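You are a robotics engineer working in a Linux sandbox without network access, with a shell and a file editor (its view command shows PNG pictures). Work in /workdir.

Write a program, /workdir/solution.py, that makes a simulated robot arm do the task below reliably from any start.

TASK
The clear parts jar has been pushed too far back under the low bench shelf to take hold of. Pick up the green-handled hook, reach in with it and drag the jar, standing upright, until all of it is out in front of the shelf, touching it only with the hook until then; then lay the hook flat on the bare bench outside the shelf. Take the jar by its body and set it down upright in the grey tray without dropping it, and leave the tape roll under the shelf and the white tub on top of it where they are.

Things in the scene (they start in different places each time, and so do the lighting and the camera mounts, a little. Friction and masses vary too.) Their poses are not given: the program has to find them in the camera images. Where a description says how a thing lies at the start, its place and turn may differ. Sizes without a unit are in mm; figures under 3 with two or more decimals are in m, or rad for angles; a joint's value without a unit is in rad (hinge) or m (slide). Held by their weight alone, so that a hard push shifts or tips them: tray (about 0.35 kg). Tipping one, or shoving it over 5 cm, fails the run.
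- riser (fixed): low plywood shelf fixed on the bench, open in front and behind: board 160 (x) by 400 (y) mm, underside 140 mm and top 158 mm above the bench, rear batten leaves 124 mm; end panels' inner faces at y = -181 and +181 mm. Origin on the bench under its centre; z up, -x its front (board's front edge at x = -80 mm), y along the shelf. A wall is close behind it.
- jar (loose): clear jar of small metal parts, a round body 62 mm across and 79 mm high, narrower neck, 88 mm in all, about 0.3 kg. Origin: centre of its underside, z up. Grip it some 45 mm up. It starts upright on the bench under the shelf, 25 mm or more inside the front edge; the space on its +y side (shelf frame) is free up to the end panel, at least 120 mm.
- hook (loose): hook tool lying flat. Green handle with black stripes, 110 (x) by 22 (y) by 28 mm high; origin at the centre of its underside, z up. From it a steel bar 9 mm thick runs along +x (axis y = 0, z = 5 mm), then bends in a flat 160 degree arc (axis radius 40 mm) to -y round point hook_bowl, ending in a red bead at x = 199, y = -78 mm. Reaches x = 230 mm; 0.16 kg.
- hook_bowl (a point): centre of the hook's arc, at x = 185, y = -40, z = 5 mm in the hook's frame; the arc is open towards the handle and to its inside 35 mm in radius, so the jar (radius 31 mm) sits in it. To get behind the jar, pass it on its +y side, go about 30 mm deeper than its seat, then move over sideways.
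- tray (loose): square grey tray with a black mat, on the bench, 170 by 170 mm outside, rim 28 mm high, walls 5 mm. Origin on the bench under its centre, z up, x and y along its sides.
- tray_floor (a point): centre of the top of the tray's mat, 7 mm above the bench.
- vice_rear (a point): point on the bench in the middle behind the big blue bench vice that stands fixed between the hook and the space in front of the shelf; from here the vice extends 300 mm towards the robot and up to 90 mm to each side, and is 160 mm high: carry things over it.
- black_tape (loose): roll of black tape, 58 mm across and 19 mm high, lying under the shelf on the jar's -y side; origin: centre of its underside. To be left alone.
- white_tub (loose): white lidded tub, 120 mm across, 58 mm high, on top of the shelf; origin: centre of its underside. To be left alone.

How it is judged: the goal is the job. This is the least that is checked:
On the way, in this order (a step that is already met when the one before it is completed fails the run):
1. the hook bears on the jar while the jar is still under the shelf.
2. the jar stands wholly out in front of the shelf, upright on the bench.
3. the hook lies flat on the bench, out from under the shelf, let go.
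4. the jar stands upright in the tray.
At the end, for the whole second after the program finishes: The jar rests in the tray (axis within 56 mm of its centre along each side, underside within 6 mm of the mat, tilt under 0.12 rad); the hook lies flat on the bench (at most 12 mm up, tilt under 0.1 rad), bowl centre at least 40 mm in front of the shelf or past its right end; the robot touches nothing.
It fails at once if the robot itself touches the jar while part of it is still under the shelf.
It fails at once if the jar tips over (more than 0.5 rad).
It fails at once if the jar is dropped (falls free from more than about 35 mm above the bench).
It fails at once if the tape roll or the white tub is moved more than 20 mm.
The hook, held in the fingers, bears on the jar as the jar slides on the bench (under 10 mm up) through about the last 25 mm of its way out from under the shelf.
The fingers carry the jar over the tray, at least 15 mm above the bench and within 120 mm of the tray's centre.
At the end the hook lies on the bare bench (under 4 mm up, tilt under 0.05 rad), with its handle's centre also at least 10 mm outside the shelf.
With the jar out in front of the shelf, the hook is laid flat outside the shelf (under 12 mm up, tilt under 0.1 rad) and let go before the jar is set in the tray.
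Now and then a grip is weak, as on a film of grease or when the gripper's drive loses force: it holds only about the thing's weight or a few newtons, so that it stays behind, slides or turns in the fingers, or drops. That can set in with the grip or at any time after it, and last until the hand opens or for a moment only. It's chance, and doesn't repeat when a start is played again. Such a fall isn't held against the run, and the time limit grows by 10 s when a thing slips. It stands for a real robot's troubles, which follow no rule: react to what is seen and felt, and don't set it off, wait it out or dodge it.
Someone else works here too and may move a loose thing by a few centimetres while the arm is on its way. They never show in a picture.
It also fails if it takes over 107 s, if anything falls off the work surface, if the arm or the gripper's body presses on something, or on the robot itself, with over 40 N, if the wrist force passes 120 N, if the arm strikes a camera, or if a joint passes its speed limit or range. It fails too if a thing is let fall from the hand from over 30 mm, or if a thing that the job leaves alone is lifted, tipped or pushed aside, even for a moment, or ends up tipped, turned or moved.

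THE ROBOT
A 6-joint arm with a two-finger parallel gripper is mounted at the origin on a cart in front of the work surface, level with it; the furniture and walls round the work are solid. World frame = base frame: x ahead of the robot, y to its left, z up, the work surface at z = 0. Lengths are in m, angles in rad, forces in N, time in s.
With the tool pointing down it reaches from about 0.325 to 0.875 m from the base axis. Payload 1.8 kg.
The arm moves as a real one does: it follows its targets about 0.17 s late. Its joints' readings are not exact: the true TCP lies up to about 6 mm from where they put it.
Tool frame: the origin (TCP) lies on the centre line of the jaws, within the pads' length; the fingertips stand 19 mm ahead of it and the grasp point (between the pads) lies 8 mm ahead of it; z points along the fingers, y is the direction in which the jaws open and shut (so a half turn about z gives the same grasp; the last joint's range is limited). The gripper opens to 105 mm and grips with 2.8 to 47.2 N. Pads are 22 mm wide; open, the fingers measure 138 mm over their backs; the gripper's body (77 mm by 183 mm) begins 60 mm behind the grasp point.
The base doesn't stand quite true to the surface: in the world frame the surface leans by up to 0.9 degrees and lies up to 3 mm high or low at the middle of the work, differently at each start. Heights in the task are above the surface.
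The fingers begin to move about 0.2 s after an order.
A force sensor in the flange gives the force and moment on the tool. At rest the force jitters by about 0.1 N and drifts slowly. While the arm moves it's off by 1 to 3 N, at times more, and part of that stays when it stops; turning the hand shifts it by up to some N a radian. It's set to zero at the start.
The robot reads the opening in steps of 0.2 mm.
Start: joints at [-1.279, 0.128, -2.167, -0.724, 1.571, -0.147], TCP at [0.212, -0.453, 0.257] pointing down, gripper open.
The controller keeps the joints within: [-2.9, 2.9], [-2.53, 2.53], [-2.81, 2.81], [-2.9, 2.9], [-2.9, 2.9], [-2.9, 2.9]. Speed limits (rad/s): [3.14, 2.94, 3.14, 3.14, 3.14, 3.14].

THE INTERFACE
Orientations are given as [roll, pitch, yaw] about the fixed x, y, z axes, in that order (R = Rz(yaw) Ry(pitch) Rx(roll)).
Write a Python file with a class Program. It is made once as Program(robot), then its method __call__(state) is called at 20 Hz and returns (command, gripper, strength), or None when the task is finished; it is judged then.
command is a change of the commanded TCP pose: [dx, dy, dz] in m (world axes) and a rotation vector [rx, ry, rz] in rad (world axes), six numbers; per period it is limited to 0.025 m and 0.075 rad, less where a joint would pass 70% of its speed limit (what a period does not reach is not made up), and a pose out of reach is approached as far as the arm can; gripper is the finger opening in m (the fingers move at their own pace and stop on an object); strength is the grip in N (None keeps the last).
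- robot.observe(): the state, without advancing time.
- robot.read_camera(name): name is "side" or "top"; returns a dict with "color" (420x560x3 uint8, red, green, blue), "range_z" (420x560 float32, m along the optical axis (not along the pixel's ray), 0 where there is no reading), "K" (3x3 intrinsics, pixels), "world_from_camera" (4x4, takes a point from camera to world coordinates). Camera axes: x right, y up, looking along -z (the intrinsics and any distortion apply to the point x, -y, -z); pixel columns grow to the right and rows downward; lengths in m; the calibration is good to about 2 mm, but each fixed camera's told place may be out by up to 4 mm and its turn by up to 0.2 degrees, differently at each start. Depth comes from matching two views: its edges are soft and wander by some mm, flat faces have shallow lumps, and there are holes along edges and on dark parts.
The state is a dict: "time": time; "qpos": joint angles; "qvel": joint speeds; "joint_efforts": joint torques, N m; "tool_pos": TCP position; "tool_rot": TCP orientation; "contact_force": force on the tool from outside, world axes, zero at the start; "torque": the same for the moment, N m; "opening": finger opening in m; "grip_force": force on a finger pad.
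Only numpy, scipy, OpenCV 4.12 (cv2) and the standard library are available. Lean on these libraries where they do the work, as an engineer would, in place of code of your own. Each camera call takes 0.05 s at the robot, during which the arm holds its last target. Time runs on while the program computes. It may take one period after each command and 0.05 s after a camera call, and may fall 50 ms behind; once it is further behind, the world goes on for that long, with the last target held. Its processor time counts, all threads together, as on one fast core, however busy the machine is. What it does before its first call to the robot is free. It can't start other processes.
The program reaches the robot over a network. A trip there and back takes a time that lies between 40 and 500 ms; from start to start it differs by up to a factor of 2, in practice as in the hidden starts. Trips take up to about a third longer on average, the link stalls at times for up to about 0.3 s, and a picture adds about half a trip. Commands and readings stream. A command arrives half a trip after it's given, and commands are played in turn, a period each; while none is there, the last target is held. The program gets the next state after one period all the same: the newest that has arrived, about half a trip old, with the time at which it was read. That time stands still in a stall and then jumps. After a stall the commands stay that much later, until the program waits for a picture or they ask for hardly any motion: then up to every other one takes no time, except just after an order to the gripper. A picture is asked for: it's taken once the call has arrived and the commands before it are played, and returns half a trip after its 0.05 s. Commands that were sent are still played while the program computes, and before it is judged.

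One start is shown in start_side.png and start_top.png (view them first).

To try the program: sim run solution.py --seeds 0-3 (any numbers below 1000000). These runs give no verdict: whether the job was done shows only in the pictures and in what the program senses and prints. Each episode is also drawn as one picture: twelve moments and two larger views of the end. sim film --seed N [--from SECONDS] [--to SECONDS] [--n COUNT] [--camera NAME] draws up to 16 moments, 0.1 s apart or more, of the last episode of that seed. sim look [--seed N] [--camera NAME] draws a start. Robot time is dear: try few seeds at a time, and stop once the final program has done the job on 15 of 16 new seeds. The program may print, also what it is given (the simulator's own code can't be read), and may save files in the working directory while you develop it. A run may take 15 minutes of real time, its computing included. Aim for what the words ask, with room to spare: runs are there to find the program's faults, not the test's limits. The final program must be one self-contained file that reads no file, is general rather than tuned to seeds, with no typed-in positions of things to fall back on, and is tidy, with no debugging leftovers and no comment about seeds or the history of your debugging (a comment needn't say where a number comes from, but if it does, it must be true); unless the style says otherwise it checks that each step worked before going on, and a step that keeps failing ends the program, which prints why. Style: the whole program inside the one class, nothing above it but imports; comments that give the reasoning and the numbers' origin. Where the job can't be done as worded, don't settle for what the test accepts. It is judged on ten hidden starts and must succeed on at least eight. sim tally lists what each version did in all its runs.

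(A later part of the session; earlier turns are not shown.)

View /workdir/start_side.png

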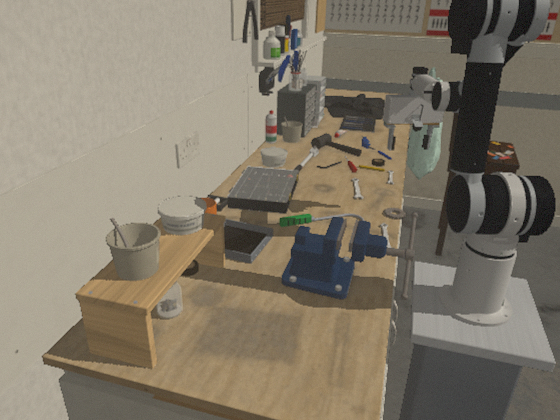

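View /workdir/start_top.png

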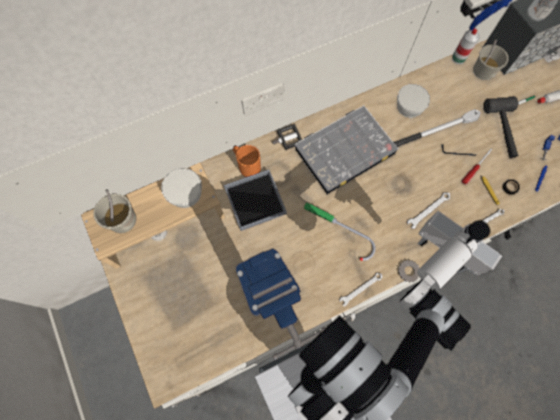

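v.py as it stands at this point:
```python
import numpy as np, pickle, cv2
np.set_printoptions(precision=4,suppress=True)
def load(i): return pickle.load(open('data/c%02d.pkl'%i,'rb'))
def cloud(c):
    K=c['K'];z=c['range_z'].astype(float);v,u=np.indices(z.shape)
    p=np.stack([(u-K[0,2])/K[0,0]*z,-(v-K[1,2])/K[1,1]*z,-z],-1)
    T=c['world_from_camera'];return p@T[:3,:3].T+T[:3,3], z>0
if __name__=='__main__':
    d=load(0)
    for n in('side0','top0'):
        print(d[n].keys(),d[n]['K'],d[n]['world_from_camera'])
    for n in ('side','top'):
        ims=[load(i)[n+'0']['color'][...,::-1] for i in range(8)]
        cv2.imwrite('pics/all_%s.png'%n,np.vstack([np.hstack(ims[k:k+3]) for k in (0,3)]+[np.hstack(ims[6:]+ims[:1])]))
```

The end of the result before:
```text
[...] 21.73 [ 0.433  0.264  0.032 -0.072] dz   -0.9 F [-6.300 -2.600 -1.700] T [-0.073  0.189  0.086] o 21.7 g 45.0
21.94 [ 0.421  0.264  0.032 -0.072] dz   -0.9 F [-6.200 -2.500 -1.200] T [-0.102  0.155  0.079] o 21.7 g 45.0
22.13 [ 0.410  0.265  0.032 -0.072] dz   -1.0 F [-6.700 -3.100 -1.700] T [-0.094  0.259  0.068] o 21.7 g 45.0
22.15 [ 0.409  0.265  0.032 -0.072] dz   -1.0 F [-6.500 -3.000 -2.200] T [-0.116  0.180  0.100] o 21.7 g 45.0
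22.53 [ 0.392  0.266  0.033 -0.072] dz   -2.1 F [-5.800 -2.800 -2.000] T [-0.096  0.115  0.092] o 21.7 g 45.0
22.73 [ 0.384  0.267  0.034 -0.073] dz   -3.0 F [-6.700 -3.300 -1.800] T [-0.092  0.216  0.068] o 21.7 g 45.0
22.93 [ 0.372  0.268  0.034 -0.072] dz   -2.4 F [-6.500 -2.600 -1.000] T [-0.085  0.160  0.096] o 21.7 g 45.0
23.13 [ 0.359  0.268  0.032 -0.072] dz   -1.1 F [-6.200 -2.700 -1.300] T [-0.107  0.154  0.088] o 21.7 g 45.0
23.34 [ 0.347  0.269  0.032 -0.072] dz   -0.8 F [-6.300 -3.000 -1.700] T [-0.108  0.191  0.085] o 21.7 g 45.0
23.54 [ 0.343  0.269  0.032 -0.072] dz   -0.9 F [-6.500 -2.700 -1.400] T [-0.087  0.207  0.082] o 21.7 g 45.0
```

```bash
cd /workdir; cat > solution.py <<'E'
from collections import Counter
from types import SimpleNamespace

import cv2
import numpy as np
from scipy.optimize import least_squares
from scipy.spatial.transform import Rotation


class Program:
    """Hook the jar out from under the shelf, lay the hook down, stand the jar in the tray.

    Everything is planned in the bench frame: the world frame leaned so that the bench is z = 0.
    A thing's pose is (x, y, yaw). The hand always points at the bench, so its pose is
    (x, y, z, yaw); that yaw is never wrapped, because the last joint cannot turn right round.
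    The steps are generators that yield one command per period. A step that finds it has not worked
    raises Setback; run() then has whatever is held put down, looks again and goes on from there.
    """

    class Setback(Exception):
        """A step did not work; the message says why."""

    DT = 0.05
    TRIES = 4  # setbacks of one step that end the program

    # Sizes from the task's description.
    SHELF_HALF = np.array([0.080, 0.200])
    SHELF_TOP = 0.158
    PANEL_Y = 0.181
    JAR_R = 0.031
    HANDLE_HALF = np.array([0.055, 0.011])
    HANDLE_H = 0.028
    BOWL = np.array([0.185, -0.040])
    BEAD = np.array([0.199, -0.078])
    HOOK_OUTLINE = np.array([[-0.055, 0], [0.055, 0], [0.185, 0.005], [0.217, -0.008], [0.230, -0.040],
                             [0.217, -0.072], [0.199, -0.084]])
    TRAY_HALF = 0.085
    MAT_Z = 0.007
    OPEN = 0.105
    FINGERTIP = 0.019  # ahead of the TCP
    BODY_START = 0.052  # behind the TCP: 60 mm behind the grasp point, which is 8 mm ahead

    # The hand as boxes (centre, half size) in the tool's x and y. The depth pictures show that its
    # 77 mm are a body 44 mm thick plus a narrow bracket on the -x side.
    BODY = (np.array([0, 0]), np.array([0.022, 0.0915]))
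    BRACKET = (np.array([-0.0385, 0]), np.array([0.0165, 0.015]))
    # At the start pose the TCP lies this far to the left of the plane that the first joint turns.
    WRIST_OFFSET = 0.073
    WRIST_LIMIT = 2.85  # the last joint stops at 2.9

    GRIP = 45.0  # nearly the most there is; neither thing is fragile
    HANDLE_GRIP_Z = 0.026  # TCP height: fingertips 7 mm up, more than the arm's 6 mm error
    HOOK_BALANCE = 0.028  # roughly the hook's centre of mass along the handle, from the wrist moment
    JAR_GRIP_Z = 0.055  # TCP height: grasp point 47 mm up, fingertips above the tray's rim
    OVER_VICE = 0.185  # the vice's 160 mm and a margin
    TRAVEL_Z = 0.25  # TCP height at which the empty hand's body clears all that stands on the shelf
    OVERREACH = 0.035  # past the jar's seat: the advised 30 mm and a margin for the cameras

    def __init__(self, robot):
        self.robot = robot
        self.state = None
        self.opening, self.strength = self.OPEN, self.GRIP
        self.held = None  # the opening at which something was gripped
        self.trail = []  # the hand's poses since then
        self.hook_laid = False
        self.job = self.run()

    def __call__(self, state):
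        self.state = state
        try:
            return next(self.job), self.opening, self.strength
        except StopIteration:
            return None
        except self.Setback as why:
            self.say(f"giving up: {why}")
            return None

    def say(self, text):
        print(f"[{self.state['time']:5.1f} s] {text}")

    # ------------------------------------------------------------------ the job

    def run(self):
        self.sent = (self.state["tool_pos"], Rotation.from_euler("xyz", self.state["tool_rot"]))
        self.survey()
        self.pose = self.measured()
        self.usual_force = self.state["contact_force"]
        setbacks = Counter()
        while not self.jar_in_tray():
            try:
                if not (self.hook_laid and self.jar_is_out()):
                    yield from self.use_hook()
                yield from self.move_jar()
            except self.Setback as why:
                self.say(f"{self.doing}: {why}")
                setbacks[self.doing] += 1
                yield from self.free_hand()
                if setbacks[self.doing] >= self.TRIES:
                    raise self.Setback(f"{self.doing} failed {self.TRIES} times")
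                yield from self.take_stock()
        self.say("done: the jar stands in the tray and the hook lies on the bench")

    def use_hook(self):
        self.doing, self.hook_laid = "picking up the hook", False
        yield from self.pick_hook()
        if self.hook_tilt is not None:
            self.doing = "laying the fallen hook flat"
            yield from self.level_hook()
            yield from self.pick_hook()
        self.doing = "carrying the hook"
        if not self.hook_at_work():
            yield from self.carry_hook()
        self.doing = "dragging the jar"
        self.check_hook_and_jar()
        if not self.jar_is_out():
            if not self.jar_in_mouth():
                yield from self.reach_behind_jar()
            yield from self.drag_jar()
        self.doing = "laying the hook down"
        yield from self.lay_hook()

    def move_jar(self):
        self.doing = "picking up the jar"
        yield from self.pick_jar()
        self.doing = "carrying the jar"
        yield from self.carry_jar()
        self.doing = "setting the jar down"
        yield from self.set_jar_in_tray()

    def free_hand(self):
        """Put down whatever is still in the fingers, open them and rise."""
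        if self.held is not None and not self.hold_lost():
            trail = np.array(self.trail)
            rest = trail[0, 2]
            # Go back the way it came, which ends over a place where it is known to rest.
            back = trail[trail[:, 2] > rest + 0.04][::-3] if self.pose[2] > rest + 0.04 else []
            try:
                yield from self.move(*back, self.raised(rest + 0.04, trail[0]) if len(back) else self.pose,
                                     speed=0.2, committed=True)
            except self.Setback as why:
                self.say(f"going back: {why}")
            yield from self.touch_down(rest - 0.01)
        yield from self.let_go()
        yield from self.move(self.raised(max(self.pose[2], 0.15)))

    def take_stock(self):
        """Find the hook and the jar afresh; if the arm hides one, swing it aside and look again."""
        for aside in (False, True):
            if aside:
                yield from self.stand_aside()
            views = self.look("top", "side")
            jar, hook = self.update_jar(views, 0.13), self.update_hook(views)
            self.update_tray(views)
            if jar and hook:
                return
        if not jar:
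            raise self.Setback("the jar is not to be seen standing upright")
        self.update_fallen_hook(views)

    # ------------------------------------------------------------------ working the hook

    def pick_hook(self):
        hand = self.plan_hook_grip()
        if self.hook_tilt is None:
            yield from self.travel(self.raised(hand[2] + 0.05, hand))
            # Someone may have moved it while the arm was on its way: look from just above it.
            for _ in range(self.TRIES):
                before = self.hook
                if not self.update_hook(self.look("top", "side")):
                    raise self.Setback("the hook is not where it was")
                shift = self.outside(self.hook, self.HOOK_OUTLINE) - self.outside(before, self.HOOK_OUTLINE)
                if np.linalg.norm(shift, axis=1).max() < 0.012:
                    break  # the earlier, unobstructed view is the better one
                self.say("the hook has been moved")
                hand = self.plan_hook_grip()
                yield from self.travel(self.raised(hand[2] + 0.05, hand))
        else:
            yield from self.travel(self.raised(hand[2] + 0.09, hand))
        yield from self.move(hand, speed=0.045)
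        yield from self.close_on(2 * self.HANDLE_HALF[1], self.HANDLE_H + 0.006)
        self.hook_z = hand[2] if self.hook_tilt is None else self.HANDLE_GRIP_Z

    def plan_hook_grip(self):
        """Choose the hand's pose on the handle, and note how the hook will then lie in the hand."""
        depth = self.inside(self.shelf, self.jar)[0] + self.SHELF_HALF[0] + self.OVERREACH
        height, pitch = self.hook_tilt or (self.HANDLE_H / 2, 0.0)
        # The bracket had better face away from the shelf, but the last joint may call for a half turn.
        # Either way the hand is to stay 20 to 28 mm short of the shelf when the hook is deepest.
        for flip, room in ((0, 0.022 + 0.028), (np.pi, 0.055 + 0.020)):
            # Held at its centre of mass the hook does not swing down when the grip weakens.
            ideal = np.clip(self.BOWL[0] - depth - room, -0.035, self.HOOK_BALANCE)
            for along in sorted(np.arange(-0.035, 0.04, 0.002), key=lambda x: abs(x - ideal)):
                xy = self.outside(self.hook, [along * np.cos(pitch), 0])
                z = max(height + along * np.sin(pitch) + self.HANDLE_GRIP_Z - self.HANDLE_H / 2, self.HANDLE_GRIP_Z)
                hand = np.array([*xy, z, self.reachable_yaw(xy, self.hook[2] + flip)])
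                for opening in (self.OPEN, 0.05):
                    if self.wrist_allows(hand) and self.hand_clearance(hand, opening) > 0.008:
                        self.grip_xy, self.grip_yaw, self.opening = np.array([along, 0]), flip, opening
                        return hand
        raise self.Setback("there is no room for the hand on the hook's handle")

    def carry_hook(self):
        """Bring the hook to the mouth of the shelf and rest it on the bench there."""
        goal = self.hand_for_bowl(self.mouth(), self.lane(), 0.022)
        beside = self.outside(self.hook, self.HOOK_OUTLINE)[:, 1].min() > self.vice[:, 1].max() + 0.02
        if beside and abs(goal[3] - self.pose[3]) < 0.5 and self.inside(self.shelf, self.jar)[0] > -0.05:
            yield from self.move(self.raised(goal[2]), goal, speed=0.15)
        else:
            # A grip that is weak from the start shows in the first few centimetres, over a harmless drop.
            yield from self.move(self.raised(self.hook_z + 0.03), speed=0.1)
            yield from self.cross_vice(goal, self.hook_z + self.OVER_VICE)
        yield from self.touch_down(self.hook_z - 0.012)
        if self.pose[2] > self.hook_z + 0.014:
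            raise self.Setback("the hook has slid down in the fingers")
        self.hook_z = self.pose[2] - 0.002  # touch_down() eases off by that much

    def cross_vice(self, goal, z):
        """Cross at height z with the hook trailing, which keeps its tip away from the shelf and the tub."""
        yaw, middle = self.grip_yaw - 1.2, self.vice[:, 1].mean()
        # Turned at x = 0.43 m, the 0.23 m hook clears the arm's own column; 0.37 m is just within reach.
        route = [self.raised(z), [0.43, min(self.pose[1], middle - 0.22) if self.pose[1] < middle - 0.1 else self.pose[1], z, yaw]]
        route[1][1] = max(route[1][1], middle - 0.3)
        yield from self.move(*route, settle=False)
        route = [[0.37, middle, z, yaw]] if self.pose[1] < middle else []
        route += [[goal[0], goal[1] - 0.04, z, goal[3] - 0.4], self.raised(z - 0.06, goal), goal]
        yield from self.move(*route, committed=True)

    def level_hook(self):
        """A hook taken while it leaned on something sits askew: press it flat on the bench and let go."""
        pitch = self.hook_tilt[1]
        hang = 0.23 * np.sin(-pitch) if pitch < 0 else 0.09 * np.sin(pitch)
        goal = self.hand_for_bowl(self.mouth() - 0.02, self.lane() - 0.04, 0.03 + hang)
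        yield from self.cross_vice(goal, max(self.pose[2] + 0.03, self.hook_z + self.OVER_VICE + max(hang, 0.05)))
        self.strength = 12.0  # ample for 1.6 N, yet the handle turns between the pads
        yield from self.move(self.raised(self.hook_z + 0.02), speed=0.04, committed=True)
        yield from self.touch_down(self.hook_z - 0.01)
        self.hook, self.hook_tilt = self.hook_in_hand(), None
        yield from self.let_go()

    def check_hook_and_jar(self):
        """Measure the held hook with the camera that sees the jar, so that the camera's error cancels."""
        views = self.look("side")
        expected = self.hook_in_hand()
        found = self.find_hook(views, expected)
        self.update_jar(views, 0.1)
        if found is None:
            raise self.Setback("the hook does not lie in the hand as it was taken")
        shift = self.inside(expected, self.outside(found, self.BEAD)) - self.BEAD
        if np.abs(shift).max() > 0.02:
            raise self.Setback("the hook has moved in the hand")
        self.grip_xy = self.grip_xy - shift
        self.hook = self.hook_in_hand()
        # The jaws centre the handle, so a shift across it is all the camera's error;
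        # along it, about half is the error made in gripping.
        self.camera_error = self.turned(shift * [0.5, 1], expected[2])

    def reach_behind_jar(self):
        x, y = self.inside(self.shelf, self.outside(self.hook, self.BOWL))
        yield from self.move(self.hand_for_bowl(x, y), self.hand_for_bowl(self.mouth(), y),
                             self.hand_for_bowl(self.mouth(), self.lane()), speed=0.1, settle=False)
        # The hand hides the jar from the side camera once it is within about 0.19 m: last look before that.
        for _ in range(2):
            before = self.jar
            stop = self.inside(self.shelf, self.jar)[0] - 0.2 + self.BOWL[0] - self.grip_xy[0]
            yield from self.move(self.hand_for_bowl(stop, self.lane()), speed=0.1)
            self.update_jar(self.look("side"), 0.07)
            if np.linalg.norm(self.jar - before) < 0.01:
                break
            self.say("the jar has been moved")
        x, y = self.inside(self.shelf, self.jar)
        # Separate moves, so that the corner behind the jar is not cut.
        yield from self.move(self.hand_for_bowl(x + self.OVERREACH, self.lane()), speed=0.08, settle=False)
        yield from self.move(self.hand_for_bowl(x + self.OVERREACH, y), speed=0.08, settle=False)

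    def drag_jar(self):
        x, y = self.inside(self.shelf, self.jar)
        start = self.inside(self.shelf, self.outside(self.hook_in_hand(commanded=True), self.BOWL))[0]
        # 88 mm out, the hook can come off the jar again without its tip going back under the shelf.
        out = -self.SHELF_HALF[0] - 0.088
        # End 120 to 150 mm from the vice: room for the hand on one side and for the hook on the other.
        gap = self.outside(self.shelf, [out, y])[1] - self.vice[:, 1].max()
        end = y + np.clip(gap, 0.12, 0.15) - gap
        route = [(max(start, x), y), (x - 0.004, y)]  # 4 mm is the jar's play in the bowl
        edge = -self.SHELF_HALF[0] - self.JAR_R
        if x > edge:
            route.append((edge, max(y, (y + end) / 2)))  # never towards the tape while under the shelf
        yield from self.move(*(self.hand_for_bowl(*point) for point in [*route, (out, end)]), speed=0.06)
        self.jar = self.outside(self.shelf, [(x + out) / 2, end])
        views = self.look("side")
        self.hook = self.hook_in_hand()
        if not self.update_jar(views, 0.13) or not self.jar_is_out():
            raise self.Setback("the jar has not come out")
        if np.linalg.norm(self.jar - self.outside(self.hook, self.BOWL)) > 0.016:
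            raise self.Setback("the hook has moved in the hand")

    def lay_hook(self):
        x, y = self.inside(self.shelf, self.jar)
        if self.jar_in_mouth():
            # Off the jar the way it went on: a little deeper, then aside until the bead is 20 mm clear.
            yield from self.move(self.hand_for_bowl(x + self.OVERREACH, y), speed=0.1, settle=False)
            yield from self.move(self.hand_for_bowl(x + self.OVERREACH, y + 0.095), speed=0.1, settle=False)
        # The tip ends about 50 mm in front of the shelf.
        yield from self.move(self.hand_for_bowl(-self.SHELF_HALF[0] - 0.095, y + 0.1), speed=0.1)
        yield from self.touch_down(self.hook_z - 0.008)
        self.hook = self.hook_in_hand()
        yield from self.let_go()
        yield from self.move(self.raised(0.13), settle=False)
        self.hook_laid = True  # pick_jar() checks it by sight

    def mouth(self):
        """The bowl's x in the shelf frame when the hook's tip is 25 mm short of the shelf."""
        return -self.SHELF_HALF[0] - 0.025 - 0.045

    def lane(self):
        """The bowl's y in the shelf frame that lets the hook pass between the jar and the end panel."""
        near = self.inside(self.shelf, self.jar)[1] + self.JAR_R + 0.044  # the bead would brush the jar
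        far = self.PANEL_Y - 0.047  # the bar would brush the panel
        return min((near + far) / 2, near + 0.022, far - 0.005)

    def hook_in_hand(self, commanded=False):
        hand = self.pose if commanded else self.measured()
        yaw = hand[3] - self.grip_yaw
        return np.array([*(hand[:2] - self.turned(self.grip_xy, yaw)), yaw])

    def hand_for_bowl(self, x, y, lift=0.006):
        """The hand's pose that holds the bowl at (x, y) of the shelf frame, with the hook pointing in.

        The handle is swung to the left as far as the vice or the last joint's range calls for.
        The lift keeps the hook off the bench, yet so low that its pull cannot tip the jar.
        """
        bowl = self.outside(self.shelf, [x, y])
        for turn in np.arange(0, 0.3, 0.02):
            yaw = self.shelf[2] - turn
            xy = bowl + self.turned(self.grip_xy - self.BOWL, yaw)
            hand = np.array([*xy, self.hook_z + lift, yaw + self.grip_yaw])
            if self.wrist_allows(hand) and self.hand_clearance(hand, 0.022, self.vice) > 0.018:
                if self.hand_clearance(hand, 0.022) < 0.008:
                    raise self.Setback("the hook is held too short to reach that far")
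                return hand
        raise self.Setback("there is no room for the hand beside the vice")

    def jar_in_mouth(self):
        x, y = self.inside(self.hook, self.jar)
        return 0.06 < x < self.BEAD[0] and -0.115 < y < 0

    def hook_at_work(self):
        """Whether the hook is partly under the shelf or round the jar, so that it must not be lifted."""
        outline = self.inside(self.shelf, self.outside(self.hook, self.HOOK_OUTLINE))
        under = self.box_distance(outline, [self.SHELF_HALF[0], self.PANEL_Y]).min() < 0.01
        return abs(self.wrap(self.hook[2] - self.shelf[2])) < 1 and (under or self.jar_in_mouth())

    def hook_is_stowed(self):
        outline = self.inside(self.shelf, self.outside(self.hook, self.HOOK_OUTLINE))
        return (self.hook_tilt is None and not self.jar_in_mouth()
                and self.box_distance(outline, self.SHELF_HALF).min() > 0.01)

    # ------------------------------------------------------------------ moving the jar

    def jar_is_out(self):
        return self.box_distance(self.inside(self.shelf, self.jar), self.SHELF_HALF) > self.JAR_R + 0.012

    def jar_in_tray(self):
        # Against the tray's wall the jar's axis is 49 mm from the centre.
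        return np.abs(self.inside(self.tray, self.jar)).max() < 0.054

    def hand_for_jar(self, z):
        # Jaws along the shelf, so that the hand turns its thin side to it.
        return np.array([*(self.jar - self.camera_error), z, self.shelf[2]])

    def pick_jar(self):
        for _ in range(self.TRIES):
            before = self.jar
            yield from self.travel(self.hand_for_jar(0.125))  # fingertips 18 mm above the jar
            views = self.look("top", "side")
            self.update_tray(views)
            if self.update_hook(views) and not self.hook_is_stowed():
                self.hook_laid = False
                raise self.Setback("the hook does not lie clear of the shelf and the jar")
            if not self.update_jar(views, 0.08) or not self.jar_is_out():
                raise self.Setback("the jar is not where it was")
            if np.linalg.norm(self.jar - before) < 0.01:
                break
            self.say("the jar has been moved")
        yield from self.move(self.hand_for_jar(0.115), self.hand_for_jar(self.JAR_GRIP_Z), speed=0.05)
        yield from self.close_on(2 * self.JAR_R, 2 * self.JAR_R + 0.006)

    def carry_jar(self):
        """Carry it along the shelf's front, then round the shelf's end to above the tray.

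        The lower it goes, the likelier it is to stay upright if it slips. Where the aisle behind
        the vice is wide enough it passes there, high enough to clear the tray's rim even if it has
        slid 35 mm; otherwise it goes over the vice.
        """
        tall = self.inside(self.shelf, self.vice[self.vice[:, 2] > 0.04])[:, 0].max()
        aisle = -self.SHELF_HALF[0] - tall - 2 * self.JAR_R
        x = -self.SHELF_HALF[0] - self.JAR_R - np.clip(aisle / 2, 0.018, 0.045)
        z = self.JAR_GRIP_Z + (0.065 if aisle > 0.036 else self.OVER_VICE)
        # A grip that is weak from the start shows in the first few centimetres, over a harmless drop.
        yield from self.move(self.raised(self.JAR_GRIP_Z + 0.025), speed=0.08)
        start = self.inside(self.shelf, self.pose)
        end = self.inside(self.shelf, self.place_in_tray())
        route = [(x, start[1]), (x, end[1])] if start[1] > end[1] + 0.02 else []
        route = [[*self.outside(self.shelf, point), z, self.pose[3]] for point in [*route, end]]
        yield from self.move(self.raised(z), *route, speed=0.2, committed=True)

    def place_in_tray(self):
        """The tray's centre, or a little off it if the hand would come within 22 mm of the shelf's end."""
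        x, y = self.inside(self.shelf, self.tray)
        return self.outside(self.shelf, [x, min(y, -self.SHELF_HALF[1] - self.BODY[1][1] - 0.022)])

    def set_jar_in_tray(self):
        self.update_tray(self.look("top", "side"))
        self.jar = self.place_in_tray()
        hand = np.array([*self.jar, *self.pose[2:]])
        # The jar may have slid up to 42 mm between the pads unnoticed, so feel for the mat from there.
        yield from self.move(hand, self.raised(self.JAR_GRIP_Z + self.MAT_Z + 0.042, hand), speed=0.12, committed=True)
        yield from self.touch_down(self.JAR_GRIP_Z - 0.005)
        yield from self.let_go()
        yield from self.move(self.raised(0.16), settle=False)
        yield from self.stand_aside()
        views = self.look("top", "side")
        self.update_tray(views)
        if not self.update_jar(views, 0.1) or not self.jar_in_tray():
            raise self.Setback("the jar does not stand in the tray")

    # ------------------------------------------------------------------ moving the arm

    def measured(self):
        position = self.lean.inv().apply(self.state["tool_pos"] - self.origin)
        yaw = self.state["qpos"][0] - self.state["qpos"][5]  # tells which turn the tool's yaw is on
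        return np.array([*position, yaw + self.wrap(self.state["tool_rot"][2] - yaw)])

    def step(self, pose):
        """The command that takes the arm's target to this pose."""
        position = self.origin + self.lean.apply(pose[:3])
        rotation = self.lean * Rotation.from_euler("xyz", [np.pi, 0, pose[3]])
        command = np.r_[position - self.sent[0], (rotation * self.sent[1].inv()).as_rotvec()]
        self.pose, self.sent = np.array(pose, float), (position, rotation)
        self.trail.append(self.pose)
        return command

    def raised(self, z, pose=None):
        x, y, _, yaw = self.pose if pose is None else pose
        return np.array([x, y, z, yaw])

    def path(self, poses, speed, ramp=8):
        """One pose per period along straight legs, smoothed over `ramp` periods.

        1.3 rad/s and the speeds used here stay under the limits per period, so no command is cut short.
        """
        poses = np.array([self.pose, *poses], float)
        legs = np.diff(poses, axis=0)
        times = np.r_[0, np.cumsum(np.maximum(np.linalg.norm(legs[:, :3], axis=1) / speed, np.abs(legs[:, 3]) / 1.3))]
        ticks = np.arange(2 - ramp, int(times[-1] / self.DT) + ramp + 1) * self.DT
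        window = np.hanning(ramp + 2)[1:-1]
        return np.array([np.convolve(np.interp(ticks, times, axis), window / window.sum(), "valid")
                         for axis in poses.T]).T

    def move(self, *poses, speed=0.3, settle=True, committed=False):
        """Move through the poses, stopping on a knock or a failing grip.

        On a committed move there is nowhere nearer to put the load down, so a weak grip alone does not stop it.
        """
        self.usual_force = self.state["contact_force"]
        for pose in self.path(poses, speed):
            yield self.step(pose)
            yield from self.watch(committed)
        if not settle:
            return
        for _ in range(60):
            # The arm comes to rest up to about 3 mm off its target.
            error = np.abs(self.measured() - self.pose)
            if error[:3].max() < 0.0035 and error[3] < 0.01 and np.abs(self.state["qvel"]).max() < 0.03:
                return
            yield np.zeros(6)
            yield from self.watch(committed)
        raise self.Setback("the arm does not reach its target")

    def watch(self, committed):
        # The force reading creeps by about 4 N per radian of hand turn, so compare it with its recent past.
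        change = self.state["contact_force"] - self.usual_force
        self.usual_force = self.usual_force + 0.05 * change
        if np.linalg.norm(change) > 18:
            why = "the hand ran into something"
        elif self.held is not None and self.hold_lost():
            why = "it has slipped out of the fingers"
            if self.held > 2 * self.JAR_R - 0.01:
                self.jar = self.measured()[:2]  # where to search for it
        elif self.held is not None and not committed and self.state["grip_force"] < 0.6 * self.strength:
            why = "the grip has gone weak"
        else:
            return
        for pose in self.path([self.measured()], 0.35, 4):
            yield self.step(pose)
        yield from self.pause(10)
        raise self.Setback(why)

    def pause(self, periods):
        for _ in range(periods):
            yield np.zeros(6)

    def travel(self, goal):
        """Take the empty hand to a pose: straight if that way is clear, otherwise over everything."""
        above = self.raised(max(goal[2], min(self.pose[2], 0.13)), goal)
        way = np.linspace(self.pose, above, 15)
        if all(self.hand_clearance(hand, self.OPEN) > 0.012 and np.hypot(*hand[:2]) > 0.35 for hand in way):
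            yield from self.move(above, goal)
            return
        z, middle = max(self.TRAVEL_Z, goal[2]), self.vice[:, 1].mean()
        route = [self.raised(z)]
        if (self.pose[1] - middle) * (goal[1] - middle) < 0:
            route.append([0.42, middle, z, (self.pose[3] + goal[3]) / 2])  # in reach, and well short of the shelf
        yield from self.move(*route, self.raised(z, goal), goal)

    def stand_aside(self):
        """Swing the arm to the right, out of both cameras' view of the work."""
        yield from self.travel(np.array([0.2, -0.45, self.TRAVEL_Z, np.clip(self.pose[3], -2.5, 1.0)]))

    def touch_down(self, lowest):
        """Lower the load until the surface takes it, or to a height at which it must be down.

        An order shows in the readings about half a second later and the arm yields about 1 mm
        per 6 N, so 9 mm/s keeps the push near 25 N.
        """
        forces = []
        for _ in range(4):
            forces.append(self.state["contact_force"][2])
            yield np.zeros(6)
        periods_down = stale = 0
        while periods_down < 12 and not self.hold_lost():
            if self.state["contact_force"][2] - np.mean(forces) > 5:
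                yield self.step(self.raised(self.measured()[2] + 0.002))
                yield from self.pause(8)
                return
            before = self.state["time"]
            descent = 0.009 * self.DT if stale < 2 else 0  # hold still while the link stalls
            yield self.step(self.raised(max(self.pose[2] - descent, lowest)))
            stale = stale + 1 if self.state["time"] == before else 0
            periods_down += self.pose[2] <= lowest

    def close_on(self, width, widest):
        start, self.opening, self.strength = self.opening, 0.0, self.GRIP
        recent = []
        for _ in range(80):
            yield np.zeros(6)
            recent = [*recent[-4:], (self.state["time"], self.state["opening"])]
            span, travel = np.ptp(recent, axis=0)
            if span > 0.12 and travel < 0.0005 and self.state["opening"] < start - 0.01:
                break
        if not width - 0.005 < self.state["opening"] < widest:
            raise self.Setback(f"the fingers closed to {self.state['opening'] * 1000:.0f} mm")
        self.held, self.trail = self.state["opening"], [self.pose]

    def hold_lost(self):
        return self.state["opening"] < self.held - 0.008

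    def let_go(self):
        # Wide enough to be free of it, but no wider, in case it lies close to something.
        self.opening = min(max(self.held or 0, self.state["opening"]) + 0.045, self.OPEN)
        self.held = None
        for _ in range(60):
            yield np.zeros(6)
            if self.state["opening"] > self.opening - 0.006:
                return
        raise self.Setback("the fingers do not open")

    # ------------------------------------------------------------------ geometry

    @staticmethod
    def turned(xy, angle):
        c, s = np.cos(angle), np.sin(angle)
        return np.asarray(xy) @ np.array([[c, s], [-s, c]])

    def inside(self, frame, points):
        """Points of the bench frame, as (x, y) in a thing's own frame."""
        return self.turned(np.asarray(points)[..., :2] - frame[:2], -frame[2])

    def outside(self, frame, xy):
        """Points of a thing's own frame, as (x, y) in the bench frame."""
        return self.turned(xy, frame[2]) + frame[:2]

    @staticmethod
    def wrap(angle):
        return (angle + np.pi) % (2 * np.pi) - np.pi

    @staticmethod
    def box_distance(points, half):
        """Signed distance from a box centred on the origin."""
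        q = np.abs(points) - half
        return np.linalg.norm(np.maximum(q, 0), axis=-1) + np.minimum(q.max(-1), 0)

    def first_joint(self, xy):
        return np.arctan2(xy[1], xy[0]) - np.arcsin(self.WRIST_OFFSET / np.hypot(xy[0], xy[1]))

    def wrist_allows(self, hand):
        # With the tool pointing down, its yaw is the first joint's angle less the last one's.
        return abs(self.first_joint(hand) - hand[3]) < self.WRIST_LIMIT

    def reachable_yaw(self, xy, yaw):
        return self.first_joint(xy) + self.wrap(yaw - self.first_joint(xy))

    def hand_clearance(self, hand, opening, tops=None):
        """The gap between the hand and fixed things, given as points on their top faces."""
        tops = self.fixed if tops is None else tops
        local = self.inside(hand[[0, 1, 3]], tops)
        fingers = (np.array([0, 0]), np.array([0.011, opening / 2 + 0.0165]))
        parts = ((self.BODY, self.BODY_START), (self.BRACKET, self.BODY_START), (fingers, -self.FINGERTIP))
        return min(np.maximum(self.box_distance(local - centre, half), hand[2] + bottom - tops[:, 2]).min()
                   for (centre, half), bottom in parts)

    # ------------------------------------------------------------------ cameras

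    def survey(self):
        shots = {name: self.robot.read_camera(name) for name in ("top", "side")}
        self.calibrate(shots)
        top, side = (self.view(name, shot) for name, shot in shots.items())
        self.shelf = self.find_shelf(top, side)
        self.vice = self.find_vice(top)
        # What stands on the shelf counts as part of it, up to the height that the hand travels at.
        board = self.outside(self.shelf, np.mgrid[-0.08:0.081:0.02, -0.2:0.201:0.01].reshape(2, -1).T)
        self.fixed = np.r_[self.vice, np.c_[board, np.full(len(board), self.TRAVEL_Z - 0.04)]]
        self.hook, self.hook_tilt = self.find_hook([top]), None
        self.jar = self.find_jar_wall(side, [0, 0], [0.07, 0.15])
        self.tray = self.find_tray([top])
        for name, pose in (("hook", self.hook), ("jar", self.jar), ("tray", self.tray)):
            if pose is None:
                raise self.Setback(f"the {name} is not to be seen")

    def calibrate(self, shots):
        """Fix the bench frame, and correct each camera so that it sees the bench at z = 0."""
        rays, planes = {}, {}
        for name, shot in shots.items():
            rows, cols = np.indices(shot["range_z"].shape)
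            k, place = shot["K"], shot["world_from_camera"]
            rays[name] = np.dstack([(cols - k[0, 2]) / k[0, 0], (k[1, 2] - rows) / k[1, 1],
                                    -np.ones(rows.shape)]) @ place[:3, :3].T
            points = place[:3, 3] + rays[name] * shot["range_z"][..., None]
            planes[name] = self.fit_bench(points[shot["range_z"] > 0])
        middle = planes["top"][0] * [1, 1, 0]
        heights = {name: (point - middle) @ normal / normal[2] for name, (point, normal) in planes.items()}
        # The cameras' heights differ by up to about 12 mm but the bench is within 3 mm of 0: trust them by half.
        height = np.clip(0.5 * np.mean(list(heights.values())), -0.003, 0.003)
        self.lean = Rotation.align_vectors([sum(normal for _, normal in planes.values())], [[0, 0, 1]])[0]
        self.origin = middle + [0, 0, height] - self.lean.apply(middle)
        self.cameras = {}
        for name, shot in shots.items():
            level = Rotation.align_vectors([[0, 0, 1]], [planes[name][1]])[0].as_matrix()
            eye = level @ (shot["world_from_camera"][:3, 3] - middle - [0, 0, height]) + middle
            # The rest is the camera's told place or the scale of its depth; put half on each.
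            error = heights[name] - height
            scale = (eye[2] - error / 2) / (eye[2] - error)
            eye[2] -= error / 2
            self.cameras[name] = (eye.astype(np.float32), (rays[name] @ level.T * scale).astype(np.float32))

    def fit_bench(self, points):
        """A point on the bench and its normal, from the points near z = 0."""
        points = points[self.in_reach(points) & (points[:, 0] < 0.8) & (np.abs(points[:, 2]) < 0.025)]
        middle = points[:, :2].mean(0)
        terms = np.c_[points[:, :2] - middle, np.ones(len(points))]
        keep = np.ones(len(points), bool)
        for band in (0.012, 0.008, 0.006, 0.006):  # narrowing down to about twice the depth's lumps
            fit = np.linalg.lstsq(terms[keep], points[keep, 2], rcond=None)[0]
            keep = np.abs(terms @ fit - points[:, 2]) < band
        normal = np.array([-fit[0], -fit[1], 1.0])
        return np.array([*middle, fit[2]]), normal / np.linalg.norm(normal)

    def view(self, name, shot):
        """A picture as bench-frame points and colour ratios, which hardly change with the lighting.

        Warmth is about 0.2 on wood, near 0 on grey and black, and below -0.15 on the vice.
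        """
        eye, rays = self.cameras[name]
        red, green, blue = cv2.split(shot["color"].astype(np.float32))
        other = np.maximum(red, blue)
        return SimpleNamespace(
            name=name, eye=eye, rays=rays, valid=shot["range_z"] > 0,
            points=eye + rays * shot["range_z"][..., None],
            green=(green - other) / (green + other + 20) > 0.13,
            redness=(red - green) / (red + green + 20),
            warmth=(red - blue) / (red + blue + 20))

    def look(self, *names):
        views = [self.view(name, self.robot.read_camera(name)) for name in names]
        self.state = self.robot.observe()
        return views

    @staticmethod
    def at_height(view, rays, height):
        """Where rays cross a level; for small things this beats the depth's soft edges."""
        return view.eye[:2] + rays[..., :2] * ((height - view.eye[2]) / rays[..., 2:])

    @staticmethod
    def in_reach(points):
        return (points[..., 0] > 0.2) & (np.hypot(points[..., 0], points[..., 1]) < 0.95)

    @staticmethod
    def main_part(mask, joined):
        """The part of the mask within that blob of `joined`, its gaps closed, which holds most of it."""
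        closed = cv2.morphologyEx(joined.astype(np.uint8), cv2.MORPH_CLOSE, np.ones((7, 7)))
        labels = cv2.connectedComponents(closed)[1]
        return mask & (labels == np.bincount(labels[mask], minlength=1).argmax())

    # ------------------------------------------------------------------ finding things

    def find_shelf(self, top, side):
        """Roughly from the board's outline seen from above, then exactly from its faces seen from the side."""
        height = top.points[..., 2] - self.SHELF_TOP
        near = top.valid & self.in_reach(top.points)
        board = cv2.morphologyEx((near & (np.abs(height) < 0.009)).astype(np.uint8), cv2.MORPH_OPEN, np.ones((3, 3))) > 0
        # What stands on the board may cut it in two in the picture.
        board = self.main_part(board, board | (near & (height > 0) & (height < 0.07)))
        if board.sum() < 500:
            raise self.Setback("the shelf is not to be seen")
        centre, (width, length), angle = cv2.minAreaRect(np.ascontiguousarray(top.points[board][:, :2]))
        pose = np.array([*centre, self.wrap(2 * np.radians(angle if width < length else angle - 90)) / 2])

        def misfit(pose, points):
            folded = np.c_[np.abs(self.inside(pose, points)), points[:, 2]]
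            return np.minimum(self.box_distance(folded - [0, 0, 0.149], [0.08, 0.2, 0.009]),  # the board
                              self.box_distance(folded - [0, 0.19, 0.07], [0.08, 0.009, 0.08]))  # an end panel

        points = side.points[side.valid & (side.points[..., 2] > 0.02) & (side.points[..., 2] < 0.166)]
        points = points[self.box_distance(self.inside(pose, points), self.SHELF_HALF) < 0.06]
        for band in (0.035, 0.012):
            close = points[misfit(pose, points) < band]
            pose = least_squares(misfit, pose, args=(close,), loss="cauchy", f_scale=band / 4).x
        return pose

    def find_vice(self, top):
        """Points on the vice's top faces, without the strays that the depth has along edges."""
        blue = top.valid & self.in_reach(top.points) & (top.warmth < -0.15)
        blue = self.main_part(blue, blue)
        if blue.sum() < 500:
            raise self.Setback("the vice is not to be seen")
        return top.points[blue]

    def update_jar(self, views, within):
        """Search round the jar's last place, from the side first; say whether it was seen."""
        for view in sorted(views, key=lambda v: v.name != "side"):
            if view.name == "side":
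                found = self.find_jar_wall(view, self.inside(self.shelf, self.jar), [within, within])
            else:
                found = self.find_jar_top(view, within)
            if found is not None:
                self.jar = found
                return True
        return False

    def find_jar_wall(self, side, centre, half):
        """Fit a circle of the jar's radius to the near half of its wall, within a box of the shelf frame."""
        z = side.points[..., 2]
        # Above the tape, the handle and the tray's rim, below the jar's shoulder.
        local = self.inside(self.shelf, side.points[side.valid & (side.warmth > -0.15) & (z > 0.032) & (z < 0.076)])
        panel = self.box_distance(np.abs(local) - [0, 0.19], [0.08, 0.01]) < 0.012
        local = local[~panel & (np.abs(local - centre) < np.add(half, 0.05)).all(1)]
        towards = self.inside(self.shelf, side.eye) - centre
        towards /= np.linalg.norm(towards)

        def votes(axis, points):
            """+1 for a point on the wall; -1 just outside it, where a flat face would carry on."""
            offset = points - axis[..., None, :]
            gap = np.linalg.norm(offset, axis=-1) - self.JAR_R
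            return (offset @ towards > 0.005) * (1 * (np.abs(gap) < 0.004) - (np.abs(gap - 0.014) < 0.008))

        grid = np.mgrid[-half[0]:half[0]:0.004, -half[1]:half[1]:0.004].reshape(2, -1).T + centre
        axis = grid[np.argmax(votes(grid, local[::1 + len(local) // 300]).sum(1))]
        for _ in range(2):
            vote = votes(axis, local)
            wall = local[vote > 0]
            if vote.sum() < max(50, 0.7 * len(wall)):
                return None
            axis = least_squares(lambda c: np.linalg.norm(wall - c, axis=1) - self.JAR_R, axis).x
        # A sliver of wall does not fix the axis.
        return self.outside(self.shelf, axis) if np.ptp(wall @ [towards[1], -towards[0]]) > 0.03 else None

    def find_jar_top(self, top, within):
        """The upright jar's top is a small disc about 88 mm up; lying down it would reach only 62 mm."""
        near = top.valid & (top.warmth > -0.15) & (np.linalg.norm(top.points[..., :2] - self.jar, axis=-1) < within + 0.03)
        disc = near & (np.abs(top.points[..., 2] - 0.088) < 0.017)
        disc = cv2.morphologyEx(disc.astype(np.uint8), cv2.MORPH_OPEN, np.ones((3, 3))) > 0
        points = top.points[self.main_part(disc, disc)][:, :2]
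        if len(points) < 60:
            return None
        centre, radius = cv2.minEnclosingCircle(np.ascontiguousarray(points))
        return np.array(centre) if 0.018 < radius < 0.042 else None

    @staticmethod
    def red_dots(view):
        """The rays and the points of small red spots, of which the hook's bead is one."""
        _, labels, stats, _ = cv2.connectedComponentsWithStats((view.redness > 0.2).astype(np.uint8))
        rays, points = [], []
        for label in np.flatnonzero((stats[:, cv2.CC_STAT_AREA] >= 2) & (stats[:, cv2.CC_STAT_AREA] <= 50)):
            x, y, w, h, _ = stats[label]
            box = np.s_[y:y + h, x:x + w]
            spot = labels[box] == label
            if view.redness[box][spot].max() > 0.25:
                rays.append(np.average(view.rays[box][spot], axis=0, weights=view.redness[box][spot] - 0.15))
                points.extend(view.points[box][spot & view.valid[box]][:1])
        return np.reshape(rays, (-1, 3)), np.reshape(points, (-1, 3))

    def update_hook(self, views):
        found = self.find_hook(views, self.hook)
        if found is not None:
            self.hook, self.hook_tilt = found, None
        return found is not None

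    def find_hook(self, views, last=None):
        """Fit a hook lying flat to what shows of its green handle and its red bead."""
        spots, heights, beads = [], [], []
        for view in views:
            green = view.green & view.valid & self.in_reach(view.points) & (np.abs(view.points[..., 2]) < 0.25)
            # A green pixel's ray meets the handle somewhere between its underside and its top.
            spots.append(np.stack([self.at_height(view, view.rays[green], z) for z in np.linspace(0, self.HANDLE_H, 5)], 1))
            heights.append(view.points[green][:, 2])
            beads.append(self.at_height(view, self.red_dots(view)[0], 0.005))
        spots, heights = np.concatenate(spots), np.concatenate(heights)
        if len(spots) < 20 or np.percentile(heights, 90) > self.HANDLE_H + 0.012:
            return None
        spots = spots[np.argsort(np.linalg.norm(spots[:, 2] - np.median(spots[:, 2], 0), axis=1))[:int(0.98 * len(spots))]]
        spots = spots[::1 + len(spots) // 200]
        centre = spots[:, 2].mean(0)
        starts = [np.array([*centre, np.arctan2(*(bead - centre)[::-1]) - np.arctan2(*self.BEAD[::-1])])
                  for bead in np.concatenate(beads)
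                  if abs(np.linalg.norm(bead - centre) - np.linalg.norm(self.BEAD)) < self.HANDLE_HALF[0]]

        def misfit(pose, start, seen):
            local = self.inside(pose, spots)
            stray = np.maximum(self.box_distance(local, self.HANDLE_HALF).min(1), 0)
            return np.r_[np.r_[4 * stray, local[:, 2, 1]] / np.sqrt(len(spots)),
                         (self.outside(pose, self.BEAD) - seen).ravel(),
                         (pose - start) * [0.03, 0.03, 0.003]]  # holds still whatever the pictures leave open

        fits = []
        for start in starts + ([] if last is None else [last]):
            expected = self.outside(start, self.BEAD)
            seen = [dots[np.argmin(np.linalg.norm(dots - expected, axis=1))] for dots in beads if len(dots)]
            seen = np.reshape([dot for dot in seen if np.linalg.norm(dot - expected) < 0.06], (-1, 2))
            fit = least_squares(misfit, start, args=(start, seen), x_scale=[1, 1, 5], max_nfev=20)
            error = np.sqrt(2 * fit.cost)  # 6 to 12 mm for a good fit, from the handle's own width
            # Without the bead the handle could point either way, unless it has hardly moved.
            if error < 0.018 and (len(seen) or np.all(np.abs(fit.x - start) < [0.05, 0.05, 0.4])):
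                fits.append((error + (0 if len(seen) else 0.01), fit.x))
        return min(fits, key=lambda fit: fit[0])[1] if fits else None

    def update_fallen_hook(self, views):
        """A dropped hook may lean on something: take the handle's axis from depth, its sense from the bead."""
        points = np.concatenate([
            view.points[view.valid & (cv2.erode(view.green.astype(np.uint8), np.ones((3, 3))) > 0)
                        & self.in_reach(view.points) & (np.abs(view.points[..., 2]) < 0.25)] for view in views])
        if len(points) < 40:
            raise self.Setback("the hook is not to be seen")
        points = points[np.linalg.norm(points - np.median(points, 0), axis=1) < 0.075]
        line = cv2.fitLine(points, cv2.DIST_HUBER, 0.008, 0.001, 0.001).ravel()
        axis, centre = line[:3], line[3:]
        # The points lie on the faces that show, about 8 mm above the axis.
        centre = centre + axis * np.mean(np.percentile((points - centre) @ axis, [3, 97])) - [0, 0, 0.008]
        dots = np.concatenate([self.red_dots(view)[1] for view in views]) - centre
        along = dots @ axis
        miss = np.hypot(np.abs(along) - self.BEAD[0], np.linalg.norm(np.cross(dots, axis), axis=1) + self.BEAD[1])
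        if not len(miss) or miss.min() > 0.1:
            raise self.Setback("the hook's bead is not to be seen")
        axis = axis * np.sign(along[np.argmin(miss)])
        self.hook = np.array([*centre[:2], np.arctan2(axis[1], axis[0])], float)
        self.hook_tilt = (float(centre[2]), float(np.arcsin(axis[2])))

    def update_tray(self, views):
        # Seen past the arm the tray is placed only to about 10 mm, so smaller changes are ignored.
        found = self.find_tray(views, self.tray)
        if found is not None and np.linalg.norm(found[:2] - self.tray[:2]) > 0.015:
            self.say("the tray has been moved")
            self.tray = found

    def find_tray(self, views, last=None):
        """Match a grey square with wood round it to a map of the low points; hidden places do not count."""
        cell, corner, shape = 0.005, np.array([0.2, -0.8]), (140, 320)
        votes, count = np.zeros(shape, np.float32), np.zeros(shape, np.float32)
        for view in views:
            low = view.valid & (np.abs(view.points[..., 2] - 0.01) < 0.025) & self.in_reach(view.points)
            index = np.round((view.points[low][:, :2] - corner) / cell).astype(int)
            warmth = view.warmth[low]
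            grey = (warmth < 0.55 * np.median(warmth)) & (warmth > -0.15)
            keep = ((index >= 0) & (index < shape)).all(1)
            np.add.at(votes, tuple(index[keep].T), np.where(grey[keep], 1, -1))
            np.add.at(count, tuple(index[keep].T), 1)
        votes /= np.maximum(count, 1)
        places = np.moveaxis(np.indices(shape), 0, -1) * cell + corner
        # Where the pictures leave a choice, stay near the last place.
        cost = 0 if last is None else 0.3 * np.linalg.norm(places - last[:2], axis=-1)
        stencil = np.moveaxis(np.mgrid[-30:31, -30:31], 0, -1) * cell
        best_score, best = (0.5 if last is None else 0.1), None  # a tray in full view scores about 1
        for yaw in np.arange(-np.pi / 4, np.pi / 4, np.pi / 36):
            edge = self.box_distance(self.turned(stencil, -yaw), self.TRAY_HALF)
            kernel = np.clip(-edge / cell, -1, 1) * (edge < 0.02) * (cell / (2 * self.TRAY_HALF)) ** 2
            score = cv2.filter2D(votes, -1, kernel.astype(np.float32), borderType=cv2.BORDER_CONSTANT) - cost
            peak = np.unravel_index(np.argmax(score), shape)
            if score[peak] > best_score:
                best_score, best = score[peak], np.array([*places[peak], yaw])
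        return best
E
cat > off.py <<'E'
from v import *
import time,glob,solution
class R:
    def __init__(s,d,k): s.d=d;s.k=k
    def read_camera(s,n): return s.d[n+s.k]
    def observe(s): return s.d['state']
if __name__=='__main__':
 for i in range(8):
  for k in '01':
    d=load(i);p=solution.Program(R(d,k));p.state=d['state'];t=time.time();p.survey();t=time.time()-t
    top,side=p.look('top','side');h=p.hook
    tall=p.inside(p.shelf,p.vice[p.vice[:,2]>0.04])[:,0].max()
    hand=p.plan_hook_grip();p.update_fallen_hook([top,side])
    print('%.2f'%t,p.shelf,h,p.inside(p.shelf,p.jar),p.tray,'aisle %.3f'%(-.08-tall-.062),p.grip_xy[0].round(3),p.grip_yaw,p.hook-h,np.round(p.hook_tilt,3))
E
python3 off.py
cat > dbg.py <<'E'
    def update_jar(s,views,w):
        r=super().update_jar(views,w)
        tp=[s.find_jar_top(v,w) for v in views if v.name=='top']
        s.say(' jar %s %s shelf-frame %s top %s'%(r,s.jar.round(3),s.inside(s.shelf,s.jar).round(3),tp));return r
    def update_hook(s,views):
        r=super().update_hook(views);s.say(' hook %s %s'%(r,s.hook.round(3)));return r
    def update_fallen_hook(s,views):
        super().update_fallen_hook(views);s.say(' fallen %s %s'%(s.hook.round(3),np.round(s.hook_tilt,3)))
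    def find_tray(s,v,last=None):
        r=super().find_tray(v,last);s.say(' tray %s'%(r if r is None else r.round(3)));return r
    def check_hook_and_jar(s):
        g=s.grip_xy;super().check_hook_and_jar();s.say(' grip %s -> %s flip %.1f'%(g.round(3),s.grip_xy.round(3),s.grip_yaw))
    def touch_down(s,l):
        yield from super().touch_down(l);s.say(' touch %.4f lowest %.4f'%(s.pose[2],l))
    def survey(s):
        super().survey();s.say(' shelf %s hook %s jar %s'%(s.shelf.round(3),s.hook.round(3),s.jar.round(3)))
    def watch(s,c):
        if s.held and s.state['grip_force']<.9*s.strength and not s.weak: s.say(' (grip %.1f)'%s.state['grip_force'])
        s.weak=s.held and s.state['grip_force']<.9*s.strength
        yield from super().watch(c)
E
```

```text
0.34 [ 0.7052  0.1808 -0.0661] [ 0.3796 -0.3577 -0.8421] [0.0016 0.023 ] [ 0.64  -0.175  0.   ] aisle 0.070 0.019 0 [ 0.0006  0.0028 -0.0222] [0.014 0.002]
0.34 [ 0.705   0.1812 -0.0707] [ 0.3797 -0.3577 -0.8422] [0.0025 0.023 ] [ 0.64  -0.175  0.   ] aisle 0.074 0.017 0 [ 0.0012  0.0025 -0.0349] [ 0.014 -0.036]
0.25 [0.743  0.1848 0.0678] [ 0.3663 -0.3868  0.9041] [-0.0131 -0.0134] [ 0.685  -0.145   0.1745] aisle 0.141 0.027 0 [-0.0024  0.0015  0.0251] [0.013 0.063]
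0.30 [0.7426 0.1854 0.0689] [ 0.3661 -0.3863  0.9009] [-0.0133 -0.0133] [ 0.685  -0.145   0.1745] aisle 0.145 0.027 0 [-0.0016  0.002   0.0029] [0.013 0.058]
0.28 [ 0.7101  0.2555 -0.0707] [ 0.3988 -0.2429 -0.9604] [-0.0058  0.0108] [ 0.62   -0.115   0.0873] aisle 0.070 0.025 0 [0.0005 0.     0.0207] [ 0.016 -0.004]
0.29 [ 0.7096  0.2559 -0.0733] [ 0.3987 -0.2429 -0.96  ] [-0.0041  0.0128] [ 0.62   -0.115   0.0873] aisle 0.071 0.025 0 [ 0.0002 -0.0001  0.0157] [ 0.016 -0.011]
0.27 [0.6618 0.1537 0.0088] [ 0.4128 -0.373   1.5797] [-0.0223 -0.0119] [ 0.615 -0.19   0.   ] aisle 0.050 0.027 0 [-0.0025  0.0022  0.019 ] [0.015 0.063]
0.25 [0.6611 0.154  0.0026] [ 0.4128 -0.3728  1.5801] [-0.0176 -0.009 ] [ 0.615 -0.185  0.   ] aisle 0.049 0.027 0 [-0.0024  0.0025  0.0082] [0.016 0.034]
0.36 [ 0.7364  0.2184 -0.07  ] [ 0.5086 -0.258  -2.2101] [-0.0071 -0.0204] [ 0.645  -0.095  -0.1745] aisle 0.107 0.027 0 [ 0.0021  0.0055 -0.0048] [0.015 0.045]
0.30 [ 0.7358  0.2181 -0.0699] [ 0.5087 -0.2581 -2.2105] [-0.0048 -0.018 ] [ 0.645  -0.095  -0.1745] aisle 0.108 0.025 0 [ 0.0012  0.0046 -0.0291] [0.016 0.06 ]
0.34 [ 0.6668  0.2373 -0.0151] [ 0.4808 -0.3851  2.5681] [-0.0018  0.0327] [ 0.63   -0.13   -0.1745] aisle 0.050 -0.003 3.141592653589793 [-0.0009  0.0042 -0.0448] [ 0.013 -0.014]
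0.28 [ 0.6671  0.2374 -0.01  ] [ 0.4809 -0.385   2.569 ] [-0.0034  0.0332] [ 0.63   -0.13   -0.1745] aisle 0.057 -0.001 3.141592653589793 [ 0.0005  0.0031 -0.0274] [ 0.012 -0.022]
0.34 [ 0.6918  0.203  -0.0295] [ 0.4892 -0.4927  2.1575] [-0.0198 -0.0201] [ 0.595  -0.18   -0.1745] aisle 0.067 0.015 3.141592653589793 [ 0.0009  0.0032 -0.0001] [0.014 0.046]
0.38 [ 0.6916  0.2031 -0.0336] [ 0.4891 -0.4927  2.1572] [-0.0209 -0.0201] [ 0.595  -0.18   -0.1745] aisle 0.071 0.015 3.141592653589793 [0.0019 0.0018 0.0071] [0.012 0.104]
0.25 [ 0.6928  0.2244 -0.0507] [ 0.5286 -0.4616  1.8949] [-0.0147  0.0192] [ 0.615  -0.1    -0.1745] aisle 0.067 0.027 0 [-0.001   0.0005 -0.0009] [0.016 0.04 ]
0.30 [ 0.6938  0.2246 -0.0462] [ 0.5285 -0.4616  1.8947] [-0.0161  0.0192] [ 0.615  -0.1    -0.1745] aisle 0.064 0.027 0 [-0.0023  0.0025  0.0019] [0.016 0.05 ]
```

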